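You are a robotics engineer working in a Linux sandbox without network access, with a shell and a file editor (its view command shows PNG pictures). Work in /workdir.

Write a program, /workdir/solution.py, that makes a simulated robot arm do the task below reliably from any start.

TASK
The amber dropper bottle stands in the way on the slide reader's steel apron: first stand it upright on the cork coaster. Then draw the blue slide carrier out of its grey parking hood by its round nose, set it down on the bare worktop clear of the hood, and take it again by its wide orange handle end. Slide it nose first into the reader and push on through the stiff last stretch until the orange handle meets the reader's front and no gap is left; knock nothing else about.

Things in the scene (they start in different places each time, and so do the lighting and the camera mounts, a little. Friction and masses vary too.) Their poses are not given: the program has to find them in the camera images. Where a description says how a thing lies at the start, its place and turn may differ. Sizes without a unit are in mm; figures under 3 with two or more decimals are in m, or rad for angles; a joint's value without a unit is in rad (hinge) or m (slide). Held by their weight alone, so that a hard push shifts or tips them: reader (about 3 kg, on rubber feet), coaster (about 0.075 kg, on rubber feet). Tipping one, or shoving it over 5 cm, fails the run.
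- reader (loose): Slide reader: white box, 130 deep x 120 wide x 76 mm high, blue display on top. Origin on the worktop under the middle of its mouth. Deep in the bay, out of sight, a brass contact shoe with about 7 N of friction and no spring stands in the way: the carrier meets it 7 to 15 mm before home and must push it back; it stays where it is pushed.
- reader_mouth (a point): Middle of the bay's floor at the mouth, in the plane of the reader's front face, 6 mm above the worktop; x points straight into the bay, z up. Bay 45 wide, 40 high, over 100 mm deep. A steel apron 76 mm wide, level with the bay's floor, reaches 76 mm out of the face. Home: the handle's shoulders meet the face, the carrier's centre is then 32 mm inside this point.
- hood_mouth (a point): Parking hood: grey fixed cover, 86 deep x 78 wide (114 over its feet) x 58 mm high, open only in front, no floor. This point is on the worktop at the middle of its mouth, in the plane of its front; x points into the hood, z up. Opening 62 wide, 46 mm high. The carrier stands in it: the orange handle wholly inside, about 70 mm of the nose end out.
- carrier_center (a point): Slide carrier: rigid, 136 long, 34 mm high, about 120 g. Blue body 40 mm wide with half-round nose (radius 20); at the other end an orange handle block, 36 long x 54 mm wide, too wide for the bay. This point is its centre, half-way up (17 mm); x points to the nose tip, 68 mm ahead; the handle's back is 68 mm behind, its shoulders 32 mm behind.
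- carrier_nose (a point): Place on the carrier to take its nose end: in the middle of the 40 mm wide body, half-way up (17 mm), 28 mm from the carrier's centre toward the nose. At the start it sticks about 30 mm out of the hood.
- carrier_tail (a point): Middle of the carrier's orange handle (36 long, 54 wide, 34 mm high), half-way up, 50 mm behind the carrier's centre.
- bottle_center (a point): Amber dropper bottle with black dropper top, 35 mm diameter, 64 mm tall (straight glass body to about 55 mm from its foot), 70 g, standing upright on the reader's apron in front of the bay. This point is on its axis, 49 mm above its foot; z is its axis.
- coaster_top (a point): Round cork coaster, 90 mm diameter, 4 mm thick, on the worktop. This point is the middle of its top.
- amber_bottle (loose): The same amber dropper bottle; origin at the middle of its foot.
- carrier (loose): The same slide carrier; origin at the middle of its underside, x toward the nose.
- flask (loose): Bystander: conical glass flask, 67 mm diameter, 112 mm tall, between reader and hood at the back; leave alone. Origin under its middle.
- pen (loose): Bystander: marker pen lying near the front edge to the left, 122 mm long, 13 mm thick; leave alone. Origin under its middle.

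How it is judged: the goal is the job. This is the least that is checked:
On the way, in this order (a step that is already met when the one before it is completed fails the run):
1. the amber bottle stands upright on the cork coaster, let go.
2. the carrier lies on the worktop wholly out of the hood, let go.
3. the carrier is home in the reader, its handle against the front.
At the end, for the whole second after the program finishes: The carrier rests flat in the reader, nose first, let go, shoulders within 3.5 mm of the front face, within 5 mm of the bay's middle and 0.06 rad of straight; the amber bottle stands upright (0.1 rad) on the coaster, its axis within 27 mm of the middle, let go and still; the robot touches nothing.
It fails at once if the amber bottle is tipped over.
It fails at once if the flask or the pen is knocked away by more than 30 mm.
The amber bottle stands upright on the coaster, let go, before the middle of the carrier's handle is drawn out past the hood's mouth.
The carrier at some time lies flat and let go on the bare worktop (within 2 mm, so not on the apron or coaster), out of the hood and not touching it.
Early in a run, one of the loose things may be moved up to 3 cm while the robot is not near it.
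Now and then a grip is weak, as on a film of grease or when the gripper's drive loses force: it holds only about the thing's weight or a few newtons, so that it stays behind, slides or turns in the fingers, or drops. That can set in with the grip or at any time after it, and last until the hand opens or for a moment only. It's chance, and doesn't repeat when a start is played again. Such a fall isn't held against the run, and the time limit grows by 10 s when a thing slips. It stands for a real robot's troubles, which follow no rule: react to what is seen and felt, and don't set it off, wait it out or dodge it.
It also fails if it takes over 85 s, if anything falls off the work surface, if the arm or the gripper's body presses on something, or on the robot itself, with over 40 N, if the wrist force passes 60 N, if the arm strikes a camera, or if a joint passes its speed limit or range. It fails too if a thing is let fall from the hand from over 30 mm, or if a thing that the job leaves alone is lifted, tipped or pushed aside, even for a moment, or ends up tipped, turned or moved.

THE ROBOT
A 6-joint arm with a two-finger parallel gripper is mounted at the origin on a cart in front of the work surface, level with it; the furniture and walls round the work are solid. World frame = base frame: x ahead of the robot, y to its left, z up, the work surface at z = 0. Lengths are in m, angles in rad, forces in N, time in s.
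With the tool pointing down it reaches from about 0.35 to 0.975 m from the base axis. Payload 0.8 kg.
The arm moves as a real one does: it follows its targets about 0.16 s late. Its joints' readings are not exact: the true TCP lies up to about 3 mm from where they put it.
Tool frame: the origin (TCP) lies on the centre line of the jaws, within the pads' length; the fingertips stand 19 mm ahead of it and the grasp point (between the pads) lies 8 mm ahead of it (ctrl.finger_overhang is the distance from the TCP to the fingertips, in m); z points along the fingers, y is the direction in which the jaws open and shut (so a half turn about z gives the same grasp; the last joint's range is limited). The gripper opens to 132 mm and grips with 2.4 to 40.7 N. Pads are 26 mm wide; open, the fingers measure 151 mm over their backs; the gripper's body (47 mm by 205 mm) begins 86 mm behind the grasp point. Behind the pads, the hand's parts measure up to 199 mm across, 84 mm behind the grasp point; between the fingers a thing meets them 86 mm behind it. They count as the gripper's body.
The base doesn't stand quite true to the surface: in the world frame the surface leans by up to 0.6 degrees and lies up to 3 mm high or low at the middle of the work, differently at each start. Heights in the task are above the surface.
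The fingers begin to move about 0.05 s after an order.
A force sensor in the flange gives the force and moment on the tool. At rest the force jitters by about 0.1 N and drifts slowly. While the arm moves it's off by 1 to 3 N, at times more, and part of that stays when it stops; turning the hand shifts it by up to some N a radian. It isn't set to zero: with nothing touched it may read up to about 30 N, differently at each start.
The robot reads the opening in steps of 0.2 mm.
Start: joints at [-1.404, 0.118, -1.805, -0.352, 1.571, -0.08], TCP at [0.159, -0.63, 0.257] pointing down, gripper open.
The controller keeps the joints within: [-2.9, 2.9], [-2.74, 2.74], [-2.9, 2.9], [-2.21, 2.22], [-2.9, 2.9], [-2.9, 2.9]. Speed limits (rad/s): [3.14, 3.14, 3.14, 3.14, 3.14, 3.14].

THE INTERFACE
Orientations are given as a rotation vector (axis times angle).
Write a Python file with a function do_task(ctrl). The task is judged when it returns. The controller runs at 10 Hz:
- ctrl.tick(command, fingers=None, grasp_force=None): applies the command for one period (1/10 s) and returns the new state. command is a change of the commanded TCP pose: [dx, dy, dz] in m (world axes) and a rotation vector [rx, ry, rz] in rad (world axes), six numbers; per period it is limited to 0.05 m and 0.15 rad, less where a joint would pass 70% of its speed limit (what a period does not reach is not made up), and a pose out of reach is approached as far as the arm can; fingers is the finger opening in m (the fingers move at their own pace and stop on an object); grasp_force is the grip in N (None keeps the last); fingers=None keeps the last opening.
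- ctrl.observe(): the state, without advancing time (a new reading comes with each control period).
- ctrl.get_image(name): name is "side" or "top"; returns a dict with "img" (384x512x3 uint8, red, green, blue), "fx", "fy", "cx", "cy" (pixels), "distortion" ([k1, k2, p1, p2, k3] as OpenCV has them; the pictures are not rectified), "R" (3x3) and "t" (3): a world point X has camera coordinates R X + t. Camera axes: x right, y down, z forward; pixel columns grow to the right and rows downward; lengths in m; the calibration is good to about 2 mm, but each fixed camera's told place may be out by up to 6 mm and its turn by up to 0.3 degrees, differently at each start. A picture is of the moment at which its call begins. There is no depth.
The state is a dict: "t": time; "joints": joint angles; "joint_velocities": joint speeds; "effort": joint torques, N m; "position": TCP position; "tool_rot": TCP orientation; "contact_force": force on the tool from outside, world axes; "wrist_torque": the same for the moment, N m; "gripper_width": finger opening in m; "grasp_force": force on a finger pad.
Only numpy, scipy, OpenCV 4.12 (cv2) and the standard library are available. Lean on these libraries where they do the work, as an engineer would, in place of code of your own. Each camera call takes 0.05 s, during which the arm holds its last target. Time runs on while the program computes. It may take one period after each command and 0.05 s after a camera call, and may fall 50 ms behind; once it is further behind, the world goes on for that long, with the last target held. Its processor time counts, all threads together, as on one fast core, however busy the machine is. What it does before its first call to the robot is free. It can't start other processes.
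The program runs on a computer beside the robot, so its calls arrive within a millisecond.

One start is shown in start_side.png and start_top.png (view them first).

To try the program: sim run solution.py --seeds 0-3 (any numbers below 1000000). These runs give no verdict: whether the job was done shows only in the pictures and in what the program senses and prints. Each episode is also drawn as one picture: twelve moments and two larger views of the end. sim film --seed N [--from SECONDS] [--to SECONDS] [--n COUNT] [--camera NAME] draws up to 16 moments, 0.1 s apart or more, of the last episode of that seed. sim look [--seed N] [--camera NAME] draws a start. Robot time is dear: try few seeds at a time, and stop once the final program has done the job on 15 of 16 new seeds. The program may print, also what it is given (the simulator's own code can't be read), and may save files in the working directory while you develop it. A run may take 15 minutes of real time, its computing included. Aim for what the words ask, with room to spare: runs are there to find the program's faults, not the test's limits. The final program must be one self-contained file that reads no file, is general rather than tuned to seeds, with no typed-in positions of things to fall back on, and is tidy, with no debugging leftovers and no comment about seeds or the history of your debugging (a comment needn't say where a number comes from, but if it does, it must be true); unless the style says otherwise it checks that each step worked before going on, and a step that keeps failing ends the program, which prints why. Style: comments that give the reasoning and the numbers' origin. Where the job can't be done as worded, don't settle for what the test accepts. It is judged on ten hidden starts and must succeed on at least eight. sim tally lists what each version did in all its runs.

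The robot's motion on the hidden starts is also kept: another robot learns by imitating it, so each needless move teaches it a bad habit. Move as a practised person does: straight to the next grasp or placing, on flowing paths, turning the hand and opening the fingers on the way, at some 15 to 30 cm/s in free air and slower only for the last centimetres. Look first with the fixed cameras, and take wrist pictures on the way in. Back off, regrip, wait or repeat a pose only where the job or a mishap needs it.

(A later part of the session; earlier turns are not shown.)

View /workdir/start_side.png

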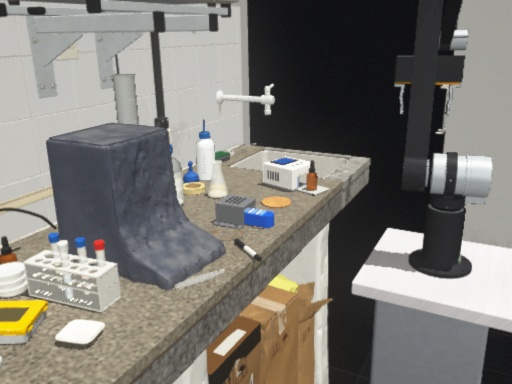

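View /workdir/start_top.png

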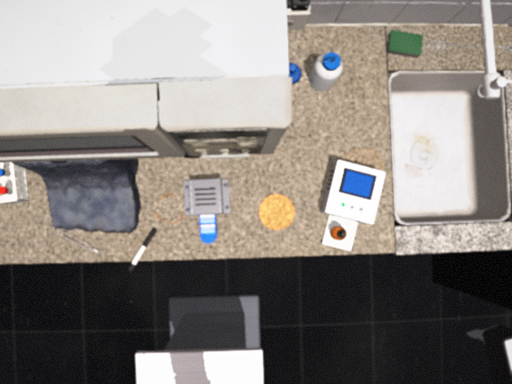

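```bash
cd /workdir; cat > probe2.py <<'E'
import numpy as np, pickle
from scipy.spatial.transform import Rotation as Ro
def RR(y): return Ro.from_euler('z',y)*Ro.from_euler('x',np.pi)
def do_task(ctrl):
    s=ctrl.observe(); log=[]; ims=[]
    cp=np.array([0.159,-0.63,0.257]); cr=Ro.from_rotvec(s['tool_rot'])
    def tick(p,r,f=None):
        nonlocal cp,cr,s
        s=ctrl.tick(np.r_[p-cp,(r*cr.inv()).as_rotvec()],fingers=f); cp=p.copy();cr=r
        log.append((cp,cr.as_rotvec(),s))
    def snap():
        for n in('top','side'):
            st=ctrl.observe(); ims.append((n,st,ctrl.get_image(n)))
    def mv(p,y,T,f=None,at=None):
        p0=cp.copy();r0=cr;d=(RR(y)*r0.inv()).as_rotvec();n=int(T*10)
        for i in range(1,n+1):
            u=i/n;u=u*u*(3-2*u);tick(p0+u*(np.array(p)-p0),Ro.from_rotvec(d*u)*r0,f)
            if i==at:snap()
    def hold(n,f=None):
        for i in range(n):tick(cp,cr,f)
    hold(6);snap()
    mv([.52,-.33,.16],-.3,2.5,.08,at=18);hold(6);snap()
    mv([.45,-.08,.16],0,1.5);hold(5);snap()
    mv([.45,-.08,.035],0,1.,.06);hold(5);snap()
    f0=s['contact_force'][2]
    for i in range(30):
        tick(cp-[0,0,.001],cr)
        if s['contact_force'][2]-f0>10:break
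    hold(5);snap()
    mv([.45,-.08,.035],0,.5);mv([.31,0,.035],0,2);hold(5);snap()
    mv([.42,-.08,.13],-1.57,2);hold(3);snap()
    mv([.52,-.33,.14],-3.2,2);hold(3);snap()
    pickle.dump((log,ims),open('data/m.pkl','wb'))
E
sim run probe2.py --seeds 3; cat > a.py <<'E'
import pickle,numpy as np,cv2
from scipy.spatial.transform import Rotation as Ro
np.set_printoptions(precision=2,suppress=True,linewidth=200)
log,ims=pickle.load(open('data/m.pkl','rb'))
for p,r,s in log:
    print('%.2f'%s['t'],(p*1e3).round(0),(s['position']-p)*1e3,(Ro.from_rotvec(s['tool_rot'])*Ro.from_rotvec(r).inv()).as_rotvec()*100,s['contact_force'],s['joints'],'%.1f'%(s['gripper_width']*1e3))
I=[i[2]['img'][...,::-1] for i in ims]
cv2.imwrite('T.png',np.vstack([np.hstack(I[i:i+4]) for i in range(0,16,4)]))
E
python3 a.py
```

View /workdir/T.png

```text
seed 3: ran (19.3 s)
  peaks (forces smoothed over 0.04 s; joint_speed as a share of its limit): {'wrist_N': 27.33, 'joint_speed': 0.35}
seed 3 drawn, picture: /workdir/pics/film_9_3.png
1 run
0.10 [ 159. -630.  257.] [ 3.61  3.85 -7.33] [-0.03 -0.06 -0.01] [ 7.39 -0.77  0.4 ] [-1.4   0.13 -1.81 -0.34  1.58 -0.08] 132.3
0.20 [ 159. -630.  257.] [ 3.62  4.01 -7.56] [ 0.03 -0.07 -0.01] [ 7.64 -0.43  1.38] [-1.4   0.13 -1.81 -0.34  1.58 -0.08] 132.3
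0.30 [ 159. -630.  257.] [ 3.67  3.81 -7.25] [-0.04 -0.09 -0.01] [ 7.18  0.26 -0.05] [-1.4   0.13 -1.81 -0.34  1.58 -0.08] 132.3
0.40 [ 159. -630.  257.] [ 3.6   4.04 -7.64] [ 0.05 -0.06 -0.01] [ 7.59 -0.25  0.19] [-1.4   0.13 -1.81 -0.34  1.58 -0.08] 132.3
0.50 [ 159. -630.  257.] [ 3.68  3.76 -7.18] [-0.06 -0.09 -0.01] [ 7.28 -1.12  0.69] [-1.4   0.13 -1.81 -0.34  1.58 -0.08] 132.3
0.60 [ 159. -630.  257.] [ 3.61  4.08 -7.69] [ 0.07 -0.07 -0.01] [7.41 0.29 0.44] [-1.4   0.13 -1.81 -0.34  1.58 -0.08] 132.3
0.80 [ 161. -629.  257.] [ 1.94  2.71 -7.3 ] [ 0.09 -0.06 -0.48] [ 7.66 -0.08 -0.58] [-1.4   0.13 -1.81 -0.34  1.58 -0.08] 127.8
0.90 [ 166. -625.  255.] [-2.91 -2.76 -4.66] [-0.55 -0.   -1.72] [ 7.67 -0.03  0.07] [-1.4   0.13 -1.81 -0.34  1.57 -0.08] 110.0
1.00 [ 173. -618.  253.] [-10.5   -9.61   0.13] [-1.52  0.43 -3.26] [ 7.51 -0.25 -0.14] [-1.4   0.12 -1.81 -0.35  1.57 -0.09] 89.8
1.10 [ 184. -609.  250.] [-19.27 -15.53   5.48] [-2.51  0.55 -5.07] [ 7.86 -0.39  0.79] [-1.39  0.11 -1.82 -0.36  1.56 -0.09] 81.2
1.20 [ 197. -599.  247.] [-23.74 -17.21   5.04] [-2.19  0.47 -6.26] [ 6.86 -0.72 -0.38] [-1.38  0.1  -1.84 -0.37  1.57 -0.1 ] 80.1
1.30 [ 211. -586.  243.] [-20.4  -17.87   6.  ] [-1.97 -0.92 -6.55] [ 7.36 -1.05  0.43] [-1.35  0.09 -1.86 -0.38  1.58 -0.11] 80.1
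1.40 [ 228. -573.  238.] [-22.96 -19.74   7.11] [-2.36  0.12 -6.88] [ 7.33 -0.97 -0.02] [-1.32  0.07 -1.88 -0.39  1.57 -0.13] 79.9
1.50 [ 246. -558.  234.] [-24.11 -21.09   7.56] [-2.19 -0.34 -7.48] [ 6.13 -0.31 -1.14] [-1.29  0.06 -1.9  -0.4   1.57 -0.14] 79.9
1.60 [ 266. -541.  228.] [-26.27 -22.81   8.2 ] [-2.22 -0.32 -8.04] [ 6.29 -1.46  2.73] [-1.25  0.05 -1.93 -0.41  1.57 -0.16] 79.9
1.70 [ 286. -524.  223.] [-28.01 -24.23   8.75] [-2.23 -0.36 -8.49] [ 7.93 -0.09  2.49] [-1.22  0.04 -1.95 -0.43  1.57 -0.17] 79.9
1.80 [ 307. -507.  217.] [-29.13 -25.22   9.15] [-2.19 -0.52 -8.83] [ 7.38 -0.83  0.25] [-1.18  0.03 -1.97 -0.44  1.57 -0.19] 79.9
1.90 [ 329. -489.  211.] [-29.97 -25.93   9.46] [-2.15 -0.66 -9.06] [ 7.11 -1.54 -1.51] [-1.13  0.02 -1.99 -0.46  1.57 -0.2 ] 79.9
2.00 [ 350. -471.  206.] [-30.37 -26.25   9.62] [-2.09 -0.81 -9.18] [6.23 0.54 1.71] [-1.09  0.02 -2.01 -0.47  1.57 -0.22] 79.9
2.10 [ 372. -453.  200.] [-30.42 -26.15   9.71] [-2.02 -0.96 -9.18] [ 5.05 -0.46  1.03] [-1.04  0.02 -2.03 -0.49  1.57 -0.23] 79.9
2.20 [ 393. -436.  194.] [-30.01 -25.46  11.2 ] [-2.14 -1.25 -9.04] [ 6.87  0.66 -0.06] [-0.99  0.02 -2.04 -0.5   1.57 -0.24] 79.9
2.30 [ 413. -419.  189.] [-28.2  -24.79  14.03] [-2.53 -1.76 -8.66] [ 8.95 -0.82  0.49] [-0.94  0.02 -2.04 -0.52  1.57 -0.26] 79.9
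2.40 [ 433. -402.  183.] [-25.85 -22.03  13.89] [-2.39 -1.91 -7.99] [ 6.32 -0.76  3.45] [-0.9   0.03 -2.05 -0.54  1.57 -0.27] 79.9
2.50 [ 451. -387.  179.] [-21.78 -18.08  13.58] [-1.4  -3.01 -7.39] [ 7.03 -0.9   0.16] [-0.85  0.04 -2.05 -0.55  1.58 -0.28] 79.9
2.70 [ 468. -374.  174.] [-15.16 -11.71   9.64] [-1.8  -2.41 -4.91] [ 6.67  0.24 -0.57] [-0.79  0.06 -2.05 -0.57  1.58 -0.3 ] 79.9
2.80 [ 482. -361.  170.] [-25.26 -20.22   7.  ] [-1.88 -1.49 -7.03] [ 6.42 -1.24 -0.13] [-0.78  0.08 -2.05 -0.58  1.57 -0.31] 79.9
2.90 [ 495. -351.  167.] [-23.63 -15.35   2.39] [-0.18 -1.92 -6.91] [ 5.55  0.88 -1.86] [-0.75  0.09 -2.05 -0.59  1.58 -0.31] 79.9
3.00 [ 506. -342.  164.] [-19.38 -11.06   1.23] [-1.36 -0.88 -5.05] [ 5.09 -0.55 -0.67] [-0.71  0.11 -2.04 -0.6   1.57 -0.32] 79.9
3.10 [ 513. -335.  162.] [-12.05  -6.07   2.16] [-0.72 -1.94 -3.67] [ 4.99 -0.3   0.12] [-0.69  0.12 -2.04 -0.6   1.58 -0.33] 79.9
3.20 [ 518. -331.  160.] [-10.82  -7.78   1.8 ] [-1.69 -1.35 -3.07] [ 5.96 -0.49  0.16] [-0.67  0.13 -2.03 -0.61  1.57 -0.34] 79.9
3.30 [ 520. -330.  160.] [-4.5  -2.37  1.04] [-0.88 -2.11 -1.77] [ 6.85 -0.49  0.05] [-0.66  0.14 -2.02 -0.61  1.58 -0.34] 79.9
3.40 [ 520. -330.  160.] [-0.91  0.37  0.5 ] [-0.89 -2.21 -0.82] [ 6.22 -0.21 -0.11] [-0.65  0.14 -2.02 -0.62  1.58 -0.34] 79.9
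3.50 [ 520. -330.  160.] [-1.26 -1.17  0.42] [-1.59 -1.75 -0.67] [ 6.24 -0.15  0.25] [-0.65  0.14 -2.02 -0.62  1.57 -0.35] 79.9
3.60 [ 520. -330.  160.] [-0.8  -0.95  0.48] [-1.53 -1.84 -0.6 ] [5.92 0.21 0.37] [-0.65  0.14 -2.02 -0.62  1.57 -0.35] 79.9
3.70 [ 520. -330.  160.] [-0.37 -0.49  0.48] [-1.3  -2.02 -0.58] [ 6.05 -0.04  0.06] [-0.65  0.15 -2.02 -0.62  1.57 -0.35] 79.9
3.80 [ 520. -330.  160.] [-0.36 -0.47  0.46] [-1.29 -2.03 -0.58] [6.29 0.04 0.22] [-0.65  0.15 -2.02 -0.62  1.57 -0.35] 79.9
3.90 [ 520. -330.  160.] [-0.3  -0.42  0.48] [-1.27 -2.04 -0.57] [6.16 0.08 0.4 ] [-0.65  0.15 -2.02 -0.62  1.57 -0.35] 79.9
4.10 [ 519. -327.  160.] [ 0.56 -3.66  0.46] [-1.3  -2.02 -0.95] [5.88 0.2  0.33] [-0.65  0.15 -2.02 -0.62  1.57 -0.35] 79.9
4.20 [ 517. -318.  160.] [  3.3  -12.32   0.6 ] [-1.68 -1.82 -1.76] [ 7.26 -0.27  0.14] [-0.65  0.15 -2.02 -0.62  1.57 -0.35] 79.9
4.30 [ 513. -304.  160.] [  6.02 -22.13   2.1 ] [-1.62 -2.31 -3.01] [ 7.48 -0.48  1.03] [-0.65  0.14 -2.03 -0.62  1.57 -0.35] 79.9
4.40 [ 508. -286.  160.] [  4.04 -31.82   1.26] [-1.93 -1.77 -4.47] [ 6.61 -1.65  0.77] [-0.64  0.11 -2.05 -0.62  1.57 -0.35] 79.9
4.50 [ 502. -265.  160.] [  8.59 -30.26   0.83] [-0.22 -2.79 -4.58] [ 6.19  0.77 -0.05] [-0.62  0.09 -2.08 -0.62  1.58 -0.35] 79.9
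4.60 [ 495. -242.  160.] [ 10.11 -32.79   1.32] [-1.24 -2.19 -4.4 ] [6.32 0.28 0.89] [-0.59  0.05 -2.12 -0.63  1.57 -0.35] 79.9
4.70 [ 488. -217.  160.] [ 12.18 -33.18   1.63] [-0.52 -2.66 -4.5 ] [7.25 0.42 1.88] [-0.56  0.02 -2.16 -0.63  1.58 -0.35] 79.9
4.80 [ 482. -193.  160.] [ 12.72 -34.28   1.91] [-0.47 -2.72 -4.54] [ 6.22 -0.04 -2.32] [-0.53 -0.02 -2.19 -0.63  1.58 -0.35] 79.9
4.90 [ 475. -168.  160.] [ 12.92 -34.62   2.41] [-0.61 -2.85 -4.53] [ 5.41  0.86 -0.65] [-0.5  -0.06 -2.23 -0.63  1.58 -0.34] 79.9
5.00 [ 468. -145.  160.] [ 12.95 -33.31   2.96] [-0.59 -3.07 -4.35] [ 6.38 -0.79 -0.29] [-0.46 -0.1  -2.27 -0.63  1.58 -0.34] 79.9
5.10 [ 462. -124.  160.] [ 12.17 -30.18   2.92] [-0.48 -3.08 -3.95] [ 5.78 -1.94  0.09] [-0.42 -0.14 -2.3  -0.62  1.58 -0.33] 79.9
5.20 [ 457. -106.  160.] [ 11.36 -24.84   3.01] [-0.38 -3.13 -3.18] [ 5.48 -0.91 -0.03] [-0.38 -0.17 -2.33 -0.62  1.58 -0.32] 79.9
5.30 [453. -92. 160.] [ 10.13 -18.09   3.03] [ 0.12 -3.3  -2.37] [ 6.84 -0.12 -0.71] [-0.35 -0.2  -2.35 -0.61  1.58 -0.31] 79.9
5.40 [451. -83. 160.] [  7.41 -12.99   2.83] [-0.26 -3.09 -1.73] [6.31 0.46 1.15] [-0.32 -0.22 -2.37 -0.6   1.58 -0.3 ] 79.9
5.50 [450. -80. 160.] [ 4.35 -5.44  1.92] [ 0.03 -2.92 -0.99] [ 5.72 -0.08 -0.24] [-0.3  -0.23 -2.38 -0.6   1.58 -0.29] 79.9
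5.60 [450. -80. 160.] [ 1.91 -1.1   1.36] [-0.2  -2.7  -0.53] [ 6.22 -0.08  0.34] [-0.29 -0.24 -2.38 -0.6   1.58 -0.29] 79.9
5.70 [450. -80. 160.] [ 0.74 -0.39  1.04] [-0.49 -2.53 -0.49] [6.   0.09 0.49] [-0.29 -0.24 -2.39 -0.6   1.57 -0.29] 79.9
5.80 [450. -80. 160.] [ 0.29 -0.21  0.75] [-0.48 -2.45 -0.53] [ 6.57 -0.26  0.23] [-0.29 -0.25 -2.39 -0.6   1.57 -0.29] 79.9
5.90 [450. -80. 160.] [ 0.05 -0.27  0.58] [-0.53 -2.39 -0.55] [6.03 0.01 0.45] [-0.29 -0.25 -2.39 -0.6   1.57 -0.29] 79.9
6.00 [450. -80. 160.] [-0.07 -0.32  0.51] [-0.56 -2.36 -0.56] [ 5.96 -0.25  0.25] [-0.29 -0.25 -2.39 -0.6   1.57 -0.29] 79.9
6.20 [450. -80. 156.] [-0.22 -0.32  3.85] [-0.57 -2.34 -0.57] [ 6.48 -0.4   0.77] [-0.29 -0.25 -2.39 -0.6   1.57 -0.29] 75.5
6.30 [450. -80. 147.] [-0.08 -0.38 12.2 ] [-0.71 -2.65 -0.55] [ 5.86 -0.21  1.2 ] [-0.29 -0.24 -2.39 -0.6   1.57 -0.29] 62.5
6.40 [450. -80. 133.] [ 0.71 -0.9  20.05] [-0.89 -2.9  -0.57] [6.89 0.85 0.13] [-0.29 -0.23 -2.4  -0.63  1.57 -0.29] 60.4
6.50 [450. -80. 116.] [ 0.08 -0.57 24.15] [-0.74 -2.6  -0.56] [5.56 0.05 1.  ] [-0.29 -0.21 -2.41 -0.66  1.57 -0.29] 60.1
6.60 [450. -80.  98.] [ 0.5  -0.6  27.65] [-0.7  -2.65 -0.57] [ 6.39 -0.03  2.69] [-0.29 -0.17 -2.43 -0.71  1.57 -0.29] 60.1
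6.70 [450. -80.  79.] [ 0.48 -0.6  28.63] [-0.67 -2.55 -0.57] [5.74 1.22 0.29] [-0.29 -0.13 -2.44 -0.77  1.57 -0.29] 60.1
6.80 [450. -80.  62.] [ 0.51 -0.63 27.57] [-0.66 -2.5  -0.57] [ 6.49 -0.32 -0.26] [-0.29 -0.08 -2.46 -0.83  1.57 -0.29] 60.1
6.90 [450. -80.  48.] [ 0.44 -0.64 24.31] [-0.65 -2.43 -0.57] [ 6.4  -0.16 -0.69] [-0.29 -0.04 -2.47 -0.89  1.57 -0.29] 60.1
7.00 [450. -80.  39.] [ 0.25 -0.55 18.79] [-0.62 -2.37 -0.57] [ 7.01 -0.29  0.22] [-0.29  0.01 -2.48 -0.94  1.57 -0.29] 60.1
7.10 [450. -80.  35.] [-0.03 -0.47 11.04] [-0.59 -2.29 -0.58] [ 6.82  0.4  -0.08] [-0.29  0.04 -2.48 -0.97  1.57 -0.29] 60.1
7.20 [450. -80.  35.] [ 0.05 -0.47  4.81] [-0.6  -2.36 -0.57] [ 6.11 -0.11  0.16] [-0.29  0.06 -2.48 -1.    1.57 -0.29] 60.1
7.30 [450. -80.  35.] [ 0.32 -0.49  2.49] [-0.62 -2.47 -0.57] [ 6.12 -0.09  0.11] [-0.29  0.07 -2.48 -1.01  1.57 -0.29] 60.1
7.40 [450. -80.  35.] [ 0.36 -0.52  1.63] [-0.63 -2.49 -0.57] [ 5.91 -0.15  0.08] [-0.29  0.07 -2.48 -1.01  1.57 -0.29] 60.1
7.50 [450. -80.  35.] [ 0.2  -0.49  1.14] [-0.63 -2.45 -0.57] [ 6.26 -0.22  0.43] [-0.29  0.07 -2.48 -1.01  1.57 -0.29] 60.1
7.60 [450. -80.  35.] [ 0.05 -0.45  0.86] [-0.62 -2.41 -0.57] [ 5.91 -0.34  0.67] [-0.29  0.07 -2.48 -1.01  1.57 -0.29] 60.1
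7.80 [450. -80.  34.] [-0.06 -0.44  1.52] [-0.62 -2.38 -0.57] [ 6.05 -0.69  0.41] [-0.29  0.07 -2.49 -1.01  1.57 -0.29] 60.1
7.90 [450. -80.  33.] [-0.11 -0.43  1.85] [-0.62 -2.36 -0.57] [ 5.66 -0.2   0.98] [-0.29  0.08 -2.49 -1.02  1.57 -0.29] 60.1
8.00 [450. -80.  32.] [-0.22 -0.41  1.87] [-0.61 -2.32 -0.57] [ 5.92 -0.    0.66] [-0.29  0.08 -2.49 -1.02  1.57 -0.29] 60.1
8.10 [450. -80.  31.] [-0.22 -0.41  1.9 ] [-0.61 -2.32 -0.57] [ 6.29 -0.18  0.4 ] [-0.29  0.08 -2.49 -1.02  1.57 -0.29] 60.1
8.20 [450. -80.  30.] [-0.22 -0.4   1.89] [-0.61 -2.32 -0.57] [ 5.92 -0.31  0.29] [-0.29  0.09 -2.49 -1.03  1.57 -0.29] 60.1
8.30 [450. -80.  29.] [-0.21 -0.4   1.9 ] [-0.61 -2.32 -0.57] [5.83 0.01 0.98] [-0.29  0.09 -2.49 -1.03  1.57 -0.29] 60.1
8.40 [450. -80.  28.] [-0.21 -0.4   1.91] [-0.61 -2.32 -0.57] [ 6.02 -0.66  0.76] [-0.29  0.09 -2.49 -1.03  1.57 -0.29] 60.1
8.50 [450. -80.  27.] [-0.22 -0.41  1.91] [-0.61 -2.32 -0.57] [ 5.87 -0.32  0.43] [-0.29  0.1  -2.49 -1.04  1.57 -0.29] 60.1
8.60 [450. -80.  26.] [-0.21 -0.41  1.91] [-0.61 -2.32 -0.57] [6.19 0.09 0.47] [-0.29  0.1  -2.49 -1.04  1.57 -0.29] 60.1
8.70 [450. -80.  25.] [-0.2  -0.4   1.92] [-0.61 -2.33 -0.57] [5.96 0.03 0.38] [-0.29  0.1  -2.49 -1.04  1.57 -0.29] 60.1
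8.80 [450. -80.  24.] [-0.19 -0.41  1.94] [-0.61 -2.33 -0.6 ] [5.84 0.28 0.59] [-0.29  0.11 -2.49 -1.05  1.57 -0.28] 60.1
8.90 [450. -80.  23.] [-0.21 -0.41  1.92] [-0.61 -2.33 -0.59] [ 6.1  -0.16  0.17] [-0.29  0.11 -2.49 -1.05  1.57 -0.28] 60.1
9.00 [450. -80.  22.] [-0.18 -0.3   1.93] [-0.63 -2.33 -0.56] [ 6.79 -0.35  0.31] [-0.29  0.11 -2.49 -1.05  1.57 -0.28] 60.1
9.10 [450. -80.  21.] [-0.16 -0.17  1.92] [-0.61 -2.32 -0.54] [6.54 0.21 0.49] [-0.29  0.12 -2.49 -1.06  1.57 -0.28] 60.1
9.20 [450. -80.  20.] [-0.15 -0.13  1.92] [-0.61 -2.33 -0.53] [ 6.01 -0.24  0.17] [-0.29  0.12 -2.49 -1.06  1.57 -0.28] 60.1
9.30 [450. -80.  19.] [ 0.07 -0.2   2.18] [-0.63 -2.44  0.08] [ 4.96 -0.46  2.77] [-0.29  0.12 -2.49 -1.06  1.57 -0.29] 60.1
9.40 [450. -80.  18.] [ 0.48 -0.29  2.87] [-0.64 -2.62  0.66] [ 0.34 -0.03  8.83] [-0.29  0.12 -2.49 -1.07  1.57 -0.3 ] 60.1
9.50 [450. -80.  17.] [ 0.78 -0.37  3.64] [-0.64 -2.8   1.13] [-4.25  0.11 15.94] [-0.29  0.13 -2.49 -1.07  1.57 -0.3 ] 60.1
9.60 [450. -80.  17.] [ 0.87 -0.43  3.43] [-0.5  -3.05  1.3 ] [-8.4   1.05 21.4 ] [-0.29  0.13 -2.49 -1.08  1.57 -0.3 ] 60.1
9.70 [450. -80.  17.] [ 0.89 -0.44  3.39] [-0.52 -3.15  1.36] [-9.76  1.38 22.79] [-0.29  0.13 -2.49 -1.08  1.58 -0.31] 60.1
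9.80 [450. -80.  17.] [ 0.88 -0.43  3.38] [-0.53 -3.18  1.36] [-9.33  1.37 23.04] [-0.29  0.13 -2.49 -1.08  1.58 -0.31] 60.1
9.90 [450. -80.  17.] [ 0.89 -0.43  3.39] [-0.54 -3.18  1.36] [-9.39  1.5  23.23] [-0.29  0.13 -2.49 -1.08  1.57 -0.31] 60.1
10.00 [450. -80.  17.] [ 0.88 -0.43  3.38] [-0.54 -3.19  1.36] [-9.51  1.44 22.8 ] [-0.29  0.13 -2.49 -1.08  1.58 -0.31] 60.1
10.20 [450. -80.  19.] [ 0.88 -0.43  1.52] [-0.54 -3.19  1.36] [-9.51  1.25 23.19] [-0.29  0.13 -2.49 -1.08  1.58 -0.31] 60.1
10.30 [450. -80.  23.] [ 0.77 -0.42 -2.83] [-0.49 -3.04  1.18] [-5.37  0.42 17.87] [-0.29  0.13 -2.49 -1.08  1.58 -0.3 ] 60.1
10.40 [450. -80.  29.] [-0.22 -0.23 -7.5 ] [-0.36 -2.45 -0.38] [6.92 0.5  0.49] [-0.29  0.12 -2.49 -1.06  1.57 -0.29] 60.1
10.50 [450. -80.  33.] [ -3.77  -0.53 -10.82] [-0.63 -1.27 -0.58] [4.92 0.03 0.57] [-0.29  0.11 -2.49 -1.04  1.57 -0.29] 60.1
10.60 [450. -80.  35.] [-2.47 -0.82 -6.91] [-0.73 -1.78 -0.54] [ 6.43 -0.31  0.64] [-0.29  0.09 -2.49 -1.03  1.57 -0.29] 60.1
10.70 [449. -79.  35.] [-2.88 -0.57 -4.73] [-0.57 -1.5  -0.48] [ 6.16 -0.27 -0.31] [-0.29  0.08 -2.49 -1.02  1.57 -0.29] 60.1
10.80 [446. -78.  35.] [ 1.3  -1.96 -1.61] [-0.61 -2.03 -0.49] [5.93 0.06 0.43] [-0.29  0.08 -2.49 -1.02  1.57 -0.29] 60.1
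10.90 [441. -75.  35.] [ 6.23 -3.83  0.76] [-0.68 -2.43 -0.5 ] [ 5.71 -0.66 -0.51] [-0.29  0.07 -2.49 -1.01  1.57 -0.28] 60.1
11.00 [435. -72.  35.] [10.53 -5.71  2.77] [-0.81 -2.87 -0.52] [ 7.63 -0.61  0.25] [-0.29  0.06 -2.5  -1.01  1.57 -0.28] 60.1
11.10 [428. -68.  35.] [10.53 -6.17  1.27] [-0.67 -2.41 -0.52] [ 6.54 -0.12  0.07] [-0.28  0.05 -2.51 -1.01  1.57 -0.28] 60.1
11.20 [420. -63.  35.] [11.8  -6.95  1.06] [-0.64 -2.33 -0.53] [6.72 0.83 0.62] [-0.28  0.03 -2.53 -1.01  1.57 -0.27] 60.1
11.30 [411. -57.  35.] [12.58 -7.52  0.65] [-0.6  -2.23 -0.53] [ 6.02 -0.65 -0.86] [-0.27  0.01 -2.55 -1.01  1.57 -0.27] 60.1
11.40 [401. -52.  35.] [13.71 -8.11  0.76] [-0.6  -2.31 -0.53] [ 6.51  0.19 -0.8 ] [-0.27 -0.01 -2.58 -1.02  1.57 -0.26] 60.1
11.50 [390. -46.  35.] [14.51 -8.51  0.82] [-0.61 -2.38 -0.54] [6.09 0.02 0.05] [-0.26 -0.04 -2.6  -1.02  1.57 -0.26] 60.1
11.60 [380. -40.  35.] [15.43 -8.86  1.23] [-0.64 -2.62 -0.54] [ 6.47 -0.53  0.12] [-0.25 -0.07 -2.63 -1.02  1.57 -0.25] 60.1
11.70 [370. -34.  35.] [15.46 -8.86  1.13] [-0.61 -2.55 -0.54] [ 6.14 -0.17  0.67] [-0.25 -0.1  -2.65 -1.01  1.57 -0.24] 60.1
11.80 [359. -28.  35.] [15.23 -8.7   1.09] [-0.58 -2.55 -0.54] [ 5.38  0.27 -0.52] [-0.24 -0.13 -2.68 -1.    1.57 -0.23] 60.1
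11.90 [349. -23.  35.] [14.85 -8.4   1.19] [-0.56 -2.58 -0.54] [ 7.1  -0.15  0.88] [-0.23 -0.16 -2.7  -1.    1.57 -0.22] 60.1
12.00 [340. -17.  35.] [14.06 -7.91  1.2 ] [-0.53 -2.59 -0.53] [ 6.76  0.62 -0.27] [-0.22 -0.19 -2.73 -0.99  1.57 -0.21] 60.1
12.10 [332. -12.  35.] [13.01 -7.25  1.23] [-0.51 -2.62 -0.53] [ 5.85 -0.58  0.96] [-0.21 -0.23 -2.75 -0.98  1.57 -0.2 ] 60.1
12.20 [325.  -8.  35.] [11.61 -6.41  1.22] [-0.48 -2.63 -0.53] [ 5.47 -0.52  0.57] [-0.2  -0.26 -2.77 -0.96  1.57 -0.19] 60.1
12.30 [319.  -5.  35.] [ 9.91 -5.4   1.2 ] [-0.46 -2.65 -0.52] [5.34 0.   1.05] [-0.19 -0.29 -2.79 -0.95  1.57 -0.18] 60.1
12.40 [314.  -2.  35.] [ 7.85 -4.28  1.06] [-0.45 -2.6  -0.52] [ 6.43 -0.08  1.12] [-0.18 -0.32 -2.8  -0.94  1.57 -0.18] 60.1
12.50 [311.  -1.  35.] [ 5.48 -3.09  0.87] [-0.48 -2.53 -0.53] [ 6.61 -0.28  0.54] [-0.18 -0.34 -2.82 -0.93  1.57 -0.17] 60.1
12.60 [310.   0.  35.] [ 2.9  -1.63  0.74] [-0.48 -2.48 -0.52] [ 6.24 -0.14  0.55] [-0.17 -0.36 -2.82 -0.92  1.57 -0.17] 60.1
12.70 [310.   0.  35.] [ 0.98 -0.55  0.66] [-0.47 -2.44 -0.53] [ 5.89 -0.04  0.18] [-0.17 -0.37 -2.83 -0.91  1.57 -0.16] 60.1
12.80 [310.   0.  35.] [ 0.29 -0.29  0.62] [-0.52 -2.41 -0.54] [ 6.21 -0.27  0.28] [-0.17 -0.37 -2.83 -0.91  1.57 -0.16] 60.1
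12.90 [310.   0.  35.] [ 0.02 -0.28  0.55] [-0.56 -2.37 -0.56] [6.28 0.08 0.15] [-0.17 -0.37 -2.83 -0.91  1.57 -0.16] 60.1
13.00 [310.   0.  35.] [-0.11 -0.3   0.48] [-0.58 -2.34 -0.56] [ 6.29 -0.14  0.11] [-0.17 -0.37 -2.83 -0.91  1.57 -0.16] 60.1
13.10 [310.   0.  35.] [-0.16 -0.3   0.45] [-0.58 -2.33 -0.56] [ 5.98 -0.22  0.35] [-0.17 -0.37 -2.83 -0.91  1.57 -0.16] 60.1
13.30 [311.  -1.  36.] [-1.02  0.27 -0.27] [-0.6  -2.3   0.44] [ 6.05 -0.28  0.34] [-0.17 -0.37 -2.83 -0.91  1.57 -0.16] 60.1
13.40 [313.  -2.  38.] [-3.7   1.96 -2.54] [-0.62 -2.1   2.84] [ 6.11 -0.37  0.78] [-0.17 -0.37 -2.83 -0.91  1.57 -0.15] 60.1
13.50 [317.  -5.  41.] [-8.37  4.54 -6.48] [-0.53 -1.58  5.67] [6.9  0.96 0.14] [-0.17 -0.37 -2.83 -0.9   1.57 -0.13] 60.1
13.60 [321.  -8.  45.] [-12.     6.3   -9.59] [-0.61 -1.16  8.28] [ 5.72 -0.48 -1.93] [-0.17 -0.37 -2.82 -0.89  1.57 -0.09] 60.1
13.70 [327. -12.  50.] [-12.93   7.44 -10.41] [-0.81 -1.29 10.58] [5.33 0.03 0.03] [-0.18 -0.37 -2.81 -0.88  1.57 -0.04] 60.1
13.80 [334. -17.  56.] [-14.29   8.57 -11.44] [-0.99 -1.27 12.54] [ 4.98 -0.63  1.05] [-0.19 -0.37 -2.8  -0.87  1.56  0.03] 60.1
13.90 [341. -23.  62.] [-14.91   9.43 -11.71] [-1.22 -1.38 14.17] [ 6.06 -0.35 -0.54] [-0.19 -0.37 -2.78 -0.85  1.56  0.11] 60.1
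14.00 [349. -28.  68.] [-15.68  10.15 -12.35] [-1.41 -1.28 15.42] [5.11 1.13 0.81] [-0.2  -0.37 -2.76 -0.83  1.56  0.19] 60.1
14.10 [357. -34.  75.] [-16.35  10.7  -12.96] [-1.6  -1.09 16.31] [4.68 0.94 0.22] [-0.21 -0.36 -2.73 -0.81  1.56  0.29] 60.1
14.20 [365. -40.  82.] [-16.68  11.06 -13.31] [-1.76 -0.88 16.82] [ 6.05  0.52 -1.42] [-0.22 -0.36 -2.71 -0.79  1.56  0.39] 60.1
14.30 [373. -46.  90.] [-16.82  11.25 -13.5 ] [-1.9  -0.64 16.92] [7.53 1.32 0.32] [-0.23 -0.35 -2.68 -0.77  1.55  0.5 ] 60.1
14.40 [381. -52.  97.] [-16.7   11.26 -13.47] [-2.01 -0.39 16.62] [6.8  0.12 0.31] [-0.24 -0.34 -2.66 -0.75  1.55  0.61] 60.1
14.50 [389. -57. 103.] [-16.34  11.08 -13.21] [-2.09 -0.14 15.94] [7.12 0.76 0.16] [-0.25 -0.33 -2.63 -0.74  1.55  0.72] 60.1
14.60 [396. -63. 109.] [-15.73  10.72 -12.75] [-2.14  0.11 14.89] [ 7.17 -0.99  0.23] [-0.26 -0.32 -2.6  -0.72  1.55  0.82] 60.1
14.70 [403. -68. 115.] [-14.87  10.16 -12.06] [-2.17  0.36 13.69] [6.47 0.09 0.58] [-0.27 -0.31 -2.58 -0.7   1.55  0.92] 60.1
14.80 [409. -72. 120.] [-13.78   9.42 -11.16] [-2.18  0.57 12.16] [ 7.48 -1.01  0.34] [-0.27 -0.3  -2.55 -0.68  1.55  1.01] 60.1
14.90 [413. -75. 124.] [-12.43   8.48 -10.02] [-2.17  0.76 10.28] [ 6.63 -1.1  -0.18] [-0.28 -0.29 -2.53 -0.67  1.55  1.09] 60.1
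15.00 [417. -78. 127.] [-10.83   7.36  -8.68] [-2.16  0.91  8.05] [ 7.47 -0.2  -0.32] [-0.29 -0.28 -2.51 -0.66  1.55  1.16] 60.1
15.10 [419. -79. 129.] [-8.99  6.06 -7.1 ] [-2.15  1.01  5.48] [ 7.72 -0.55  1.69] [-0.29 -0.28 -2.5  -0.65  1.55  1.21] 60.1
15.20 [420. -80. 130.] [-6.9   4.55 -5.3 ] [-2.15  1.07  2.55] [ 7.78 -0.52  0.81] [-0.29 -0.27 -2.49 -0.64  1.55  1.25] 60.1
15.30 [420. -80. 130.] [-4.85  3.11 -3.61] [-2.15  1.08  0.56] [ 7.37 -1.06  0.13] [-0.29 -0.27 -2.48 -0.64  1.55  1.27] 60.1
15.40 [420. -80. 130.] [-2.66  1.8  -1.65] [-2.21  0.83 -0.24] [ 7.87  0.03 -0.23] [-0.3  -0.27 -2.48 -0.64  1.55  1.28] 60.1
15.50 [420. -80. 130.] [-1.64  0.87 -0.78] [-2.27  0.77 -0.51] [ 8.14 -0.12  0.13] [-0.3  -0.27 -2.47 -0.64  1.55  1.28] 60.1
15.70 [421. -82. 130.] [-1.34  1.72 -0.11] [-2.26  0.69  0.42] [ 8.53 -0.38  0.18] [-0.3  -0.26 -2.47 -0.64  1.55  1.28] 60.1
15.80 [423. -87. 130.] [-2.71  5.5  -0.22] [-2.25  0.77  2.87] [ 7.99 -0.43  0.03] [-0.3  -0.26 -2.47 -0.64  1.55  1.29] 60.1
15.90 [426. -95. 131.] [-4.26 10.62 -0.44] [-2.03  0.88  5.76] [ 7.09  0.47 -0.21] [-0.31 -0.25 -2.46 -0.64  1.55  1.3 ] 60.1
16.00 [ 430. -106.  131.] [-6.13 14.18 -0.69] [-2.07  1.16  8.34] [ 8.65 -0.43 -0.27] [-0.32 -0.24 -2.45 -0.64  1.55  1.34] 60.1
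16.10 [ 436. -119.  132.] [-7.6  17.51 -0.83] [-2.07  1.36 10.65] [ 6.79  0.24 -1.49] [-0.34 -0.23 -2.44 -0.64  1.55  1.38] 60.1
16.20 [ 442. -134.  132.] [-8.75 20.59 -0.89] [-1.97  1.54 12.67] [ 7.9  -0.14  0.27] [-0.36 -0.2  -2.42 -0.64  1.55  1.43] 60.1
16.30 [ 448. -150.  133.] [-9.71 23.14 -0.96] [-1.84  1.74 14.33] [ 7.76 -1.03  2.05] [-0.38 -0.18 -2.4  -0.64  1.55  1.5 ] 60.1
16.40 [ 455. -168.  134.] [-10.46  25.04  -0.99] [-1.71  1.96 15.63] [ 5.84 -1.63  0.43] [-0.41 -0.15 -2.37 -0.64  1.55  1.58] 60.1
16.50 [ 463. -186.  134.] [-11.04  26.35  -1.02] [-1.57  2.18 16.57] [ 6.92 -1.2   0.44] [-0.44 -0.12 -2.35 -0.64  1.55  1.66] 60.1
16.60 [ 470. -205.  135.] [-11.24  27.07  -0.94] [-1.41  2.3  17.14] [ 6.97 -0.03  0.61] [-0.47 -0.09 -2.31 -0.64  1.55  1.75] 60.1
16.70 [ 477. -224.  136.] [-10.96  27.16  -0.63] [-1.27  2.28 17.35] [ 7.34 -3.01  2.22] [-0.49 -0.06 -2.28 -0.64  1.55  1.84] 60.1
16.80 [ 485. -242.  136.] [-10.7   26.78  -0.46] [-1.04  2.35 17.21] [ 8.97 -0.42 -1.23] [-0.52 -0.02 -2.25 -0.64  1.55  1.94] 60.1
16.90 [ 492. -260.  137.] [-10.52  25.96  -0.59] [-0.77  2.47 16.7 ] [ 7.13  0.16 -0.64] [-0.54  0.01 -2.21 -0.64  1.55  2.03] 60.1
17.00 [ 498. -276.  138.] [-10.01  24.52  -0.58] [-0.51  2.52 15.83] [ 7.8  -1.86  0.41] [-0.56  0.04 -2.17 -0.63  1.55  2.13] 60.1
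17.10 [ 504. -291.  138.] [-9.32 22.54 -0.58] [-0.27  2.55 14.6 ] [ 8.07 -0.4   1.02] [-0.58  0.07 -2.14 -0.62  1.55  2.22] 60.1
17.20 [ 510. -304.  139.] [-8.42 19.99 -0.57] [-0.05  2.55 13.  ] [ 8.41 -1.22 -0.18] [-0.6   0.1  -2.11 -0.62  1.55  2.3 ] 60.1
17.30 [ 514. -315.  139.] [-7.3  16.89 -0.53] [ 0.14  2.54 11.05] [ 8.18 -2.69 -1.21] [-0.61  0.13 -2.08 -0.61  1.56  2.38] 60.1
17.40 [ 517. -323.  140.] [-5.96 13.23 -0.46] [0.29 2.52 8.72] [ 7.6  -2.65 -1.18] [-0.63  0.15 -2.05 -0.61  1.56  2.44] 60.1
17.50 [ 519. -328.  140.] [-4.5   8.85 -0.36] [0.4  2.49 6.01] [ 7.26 -2.55 -0.53] [-0.64  0.17 -2.03 -0.6   1.56  2.49] 60.1
17.60 [ 520. -330.  140.] [-3.06  3.52 -0.23] [0.47 2.46 2.85] [ 7.34 -1.49  0.38] [-0.64  0.18 -2.02 -0.6   1.56  2.53] 60.1
17.70 [ 520. -330.  140.] [-2.46 -0.92 -0.11] [0.59 2.43 0.34] [ 8.61 -1.62  0.73] [-0.65  0.18 -2.01 -0.6   1.56  2.55] 60.1
17.80 [ 520. -330.  140.] [-2.73 -3.19  0.02] [ 0.66  2.4  -0.78] [ 7.45 -1.88  0.76] [-0.65  0.18 -2.01 -0.6   1.56  2.55] 60.1
17.90 [ 520. -330.  140.] [-2.77 -3.81  0.17] [ 0.69  2.36 -1.13] [ 7.14 -2.29  0.19] [-0.65  0.19 -2.   -0.6   1.56  2.56] 60.1
```

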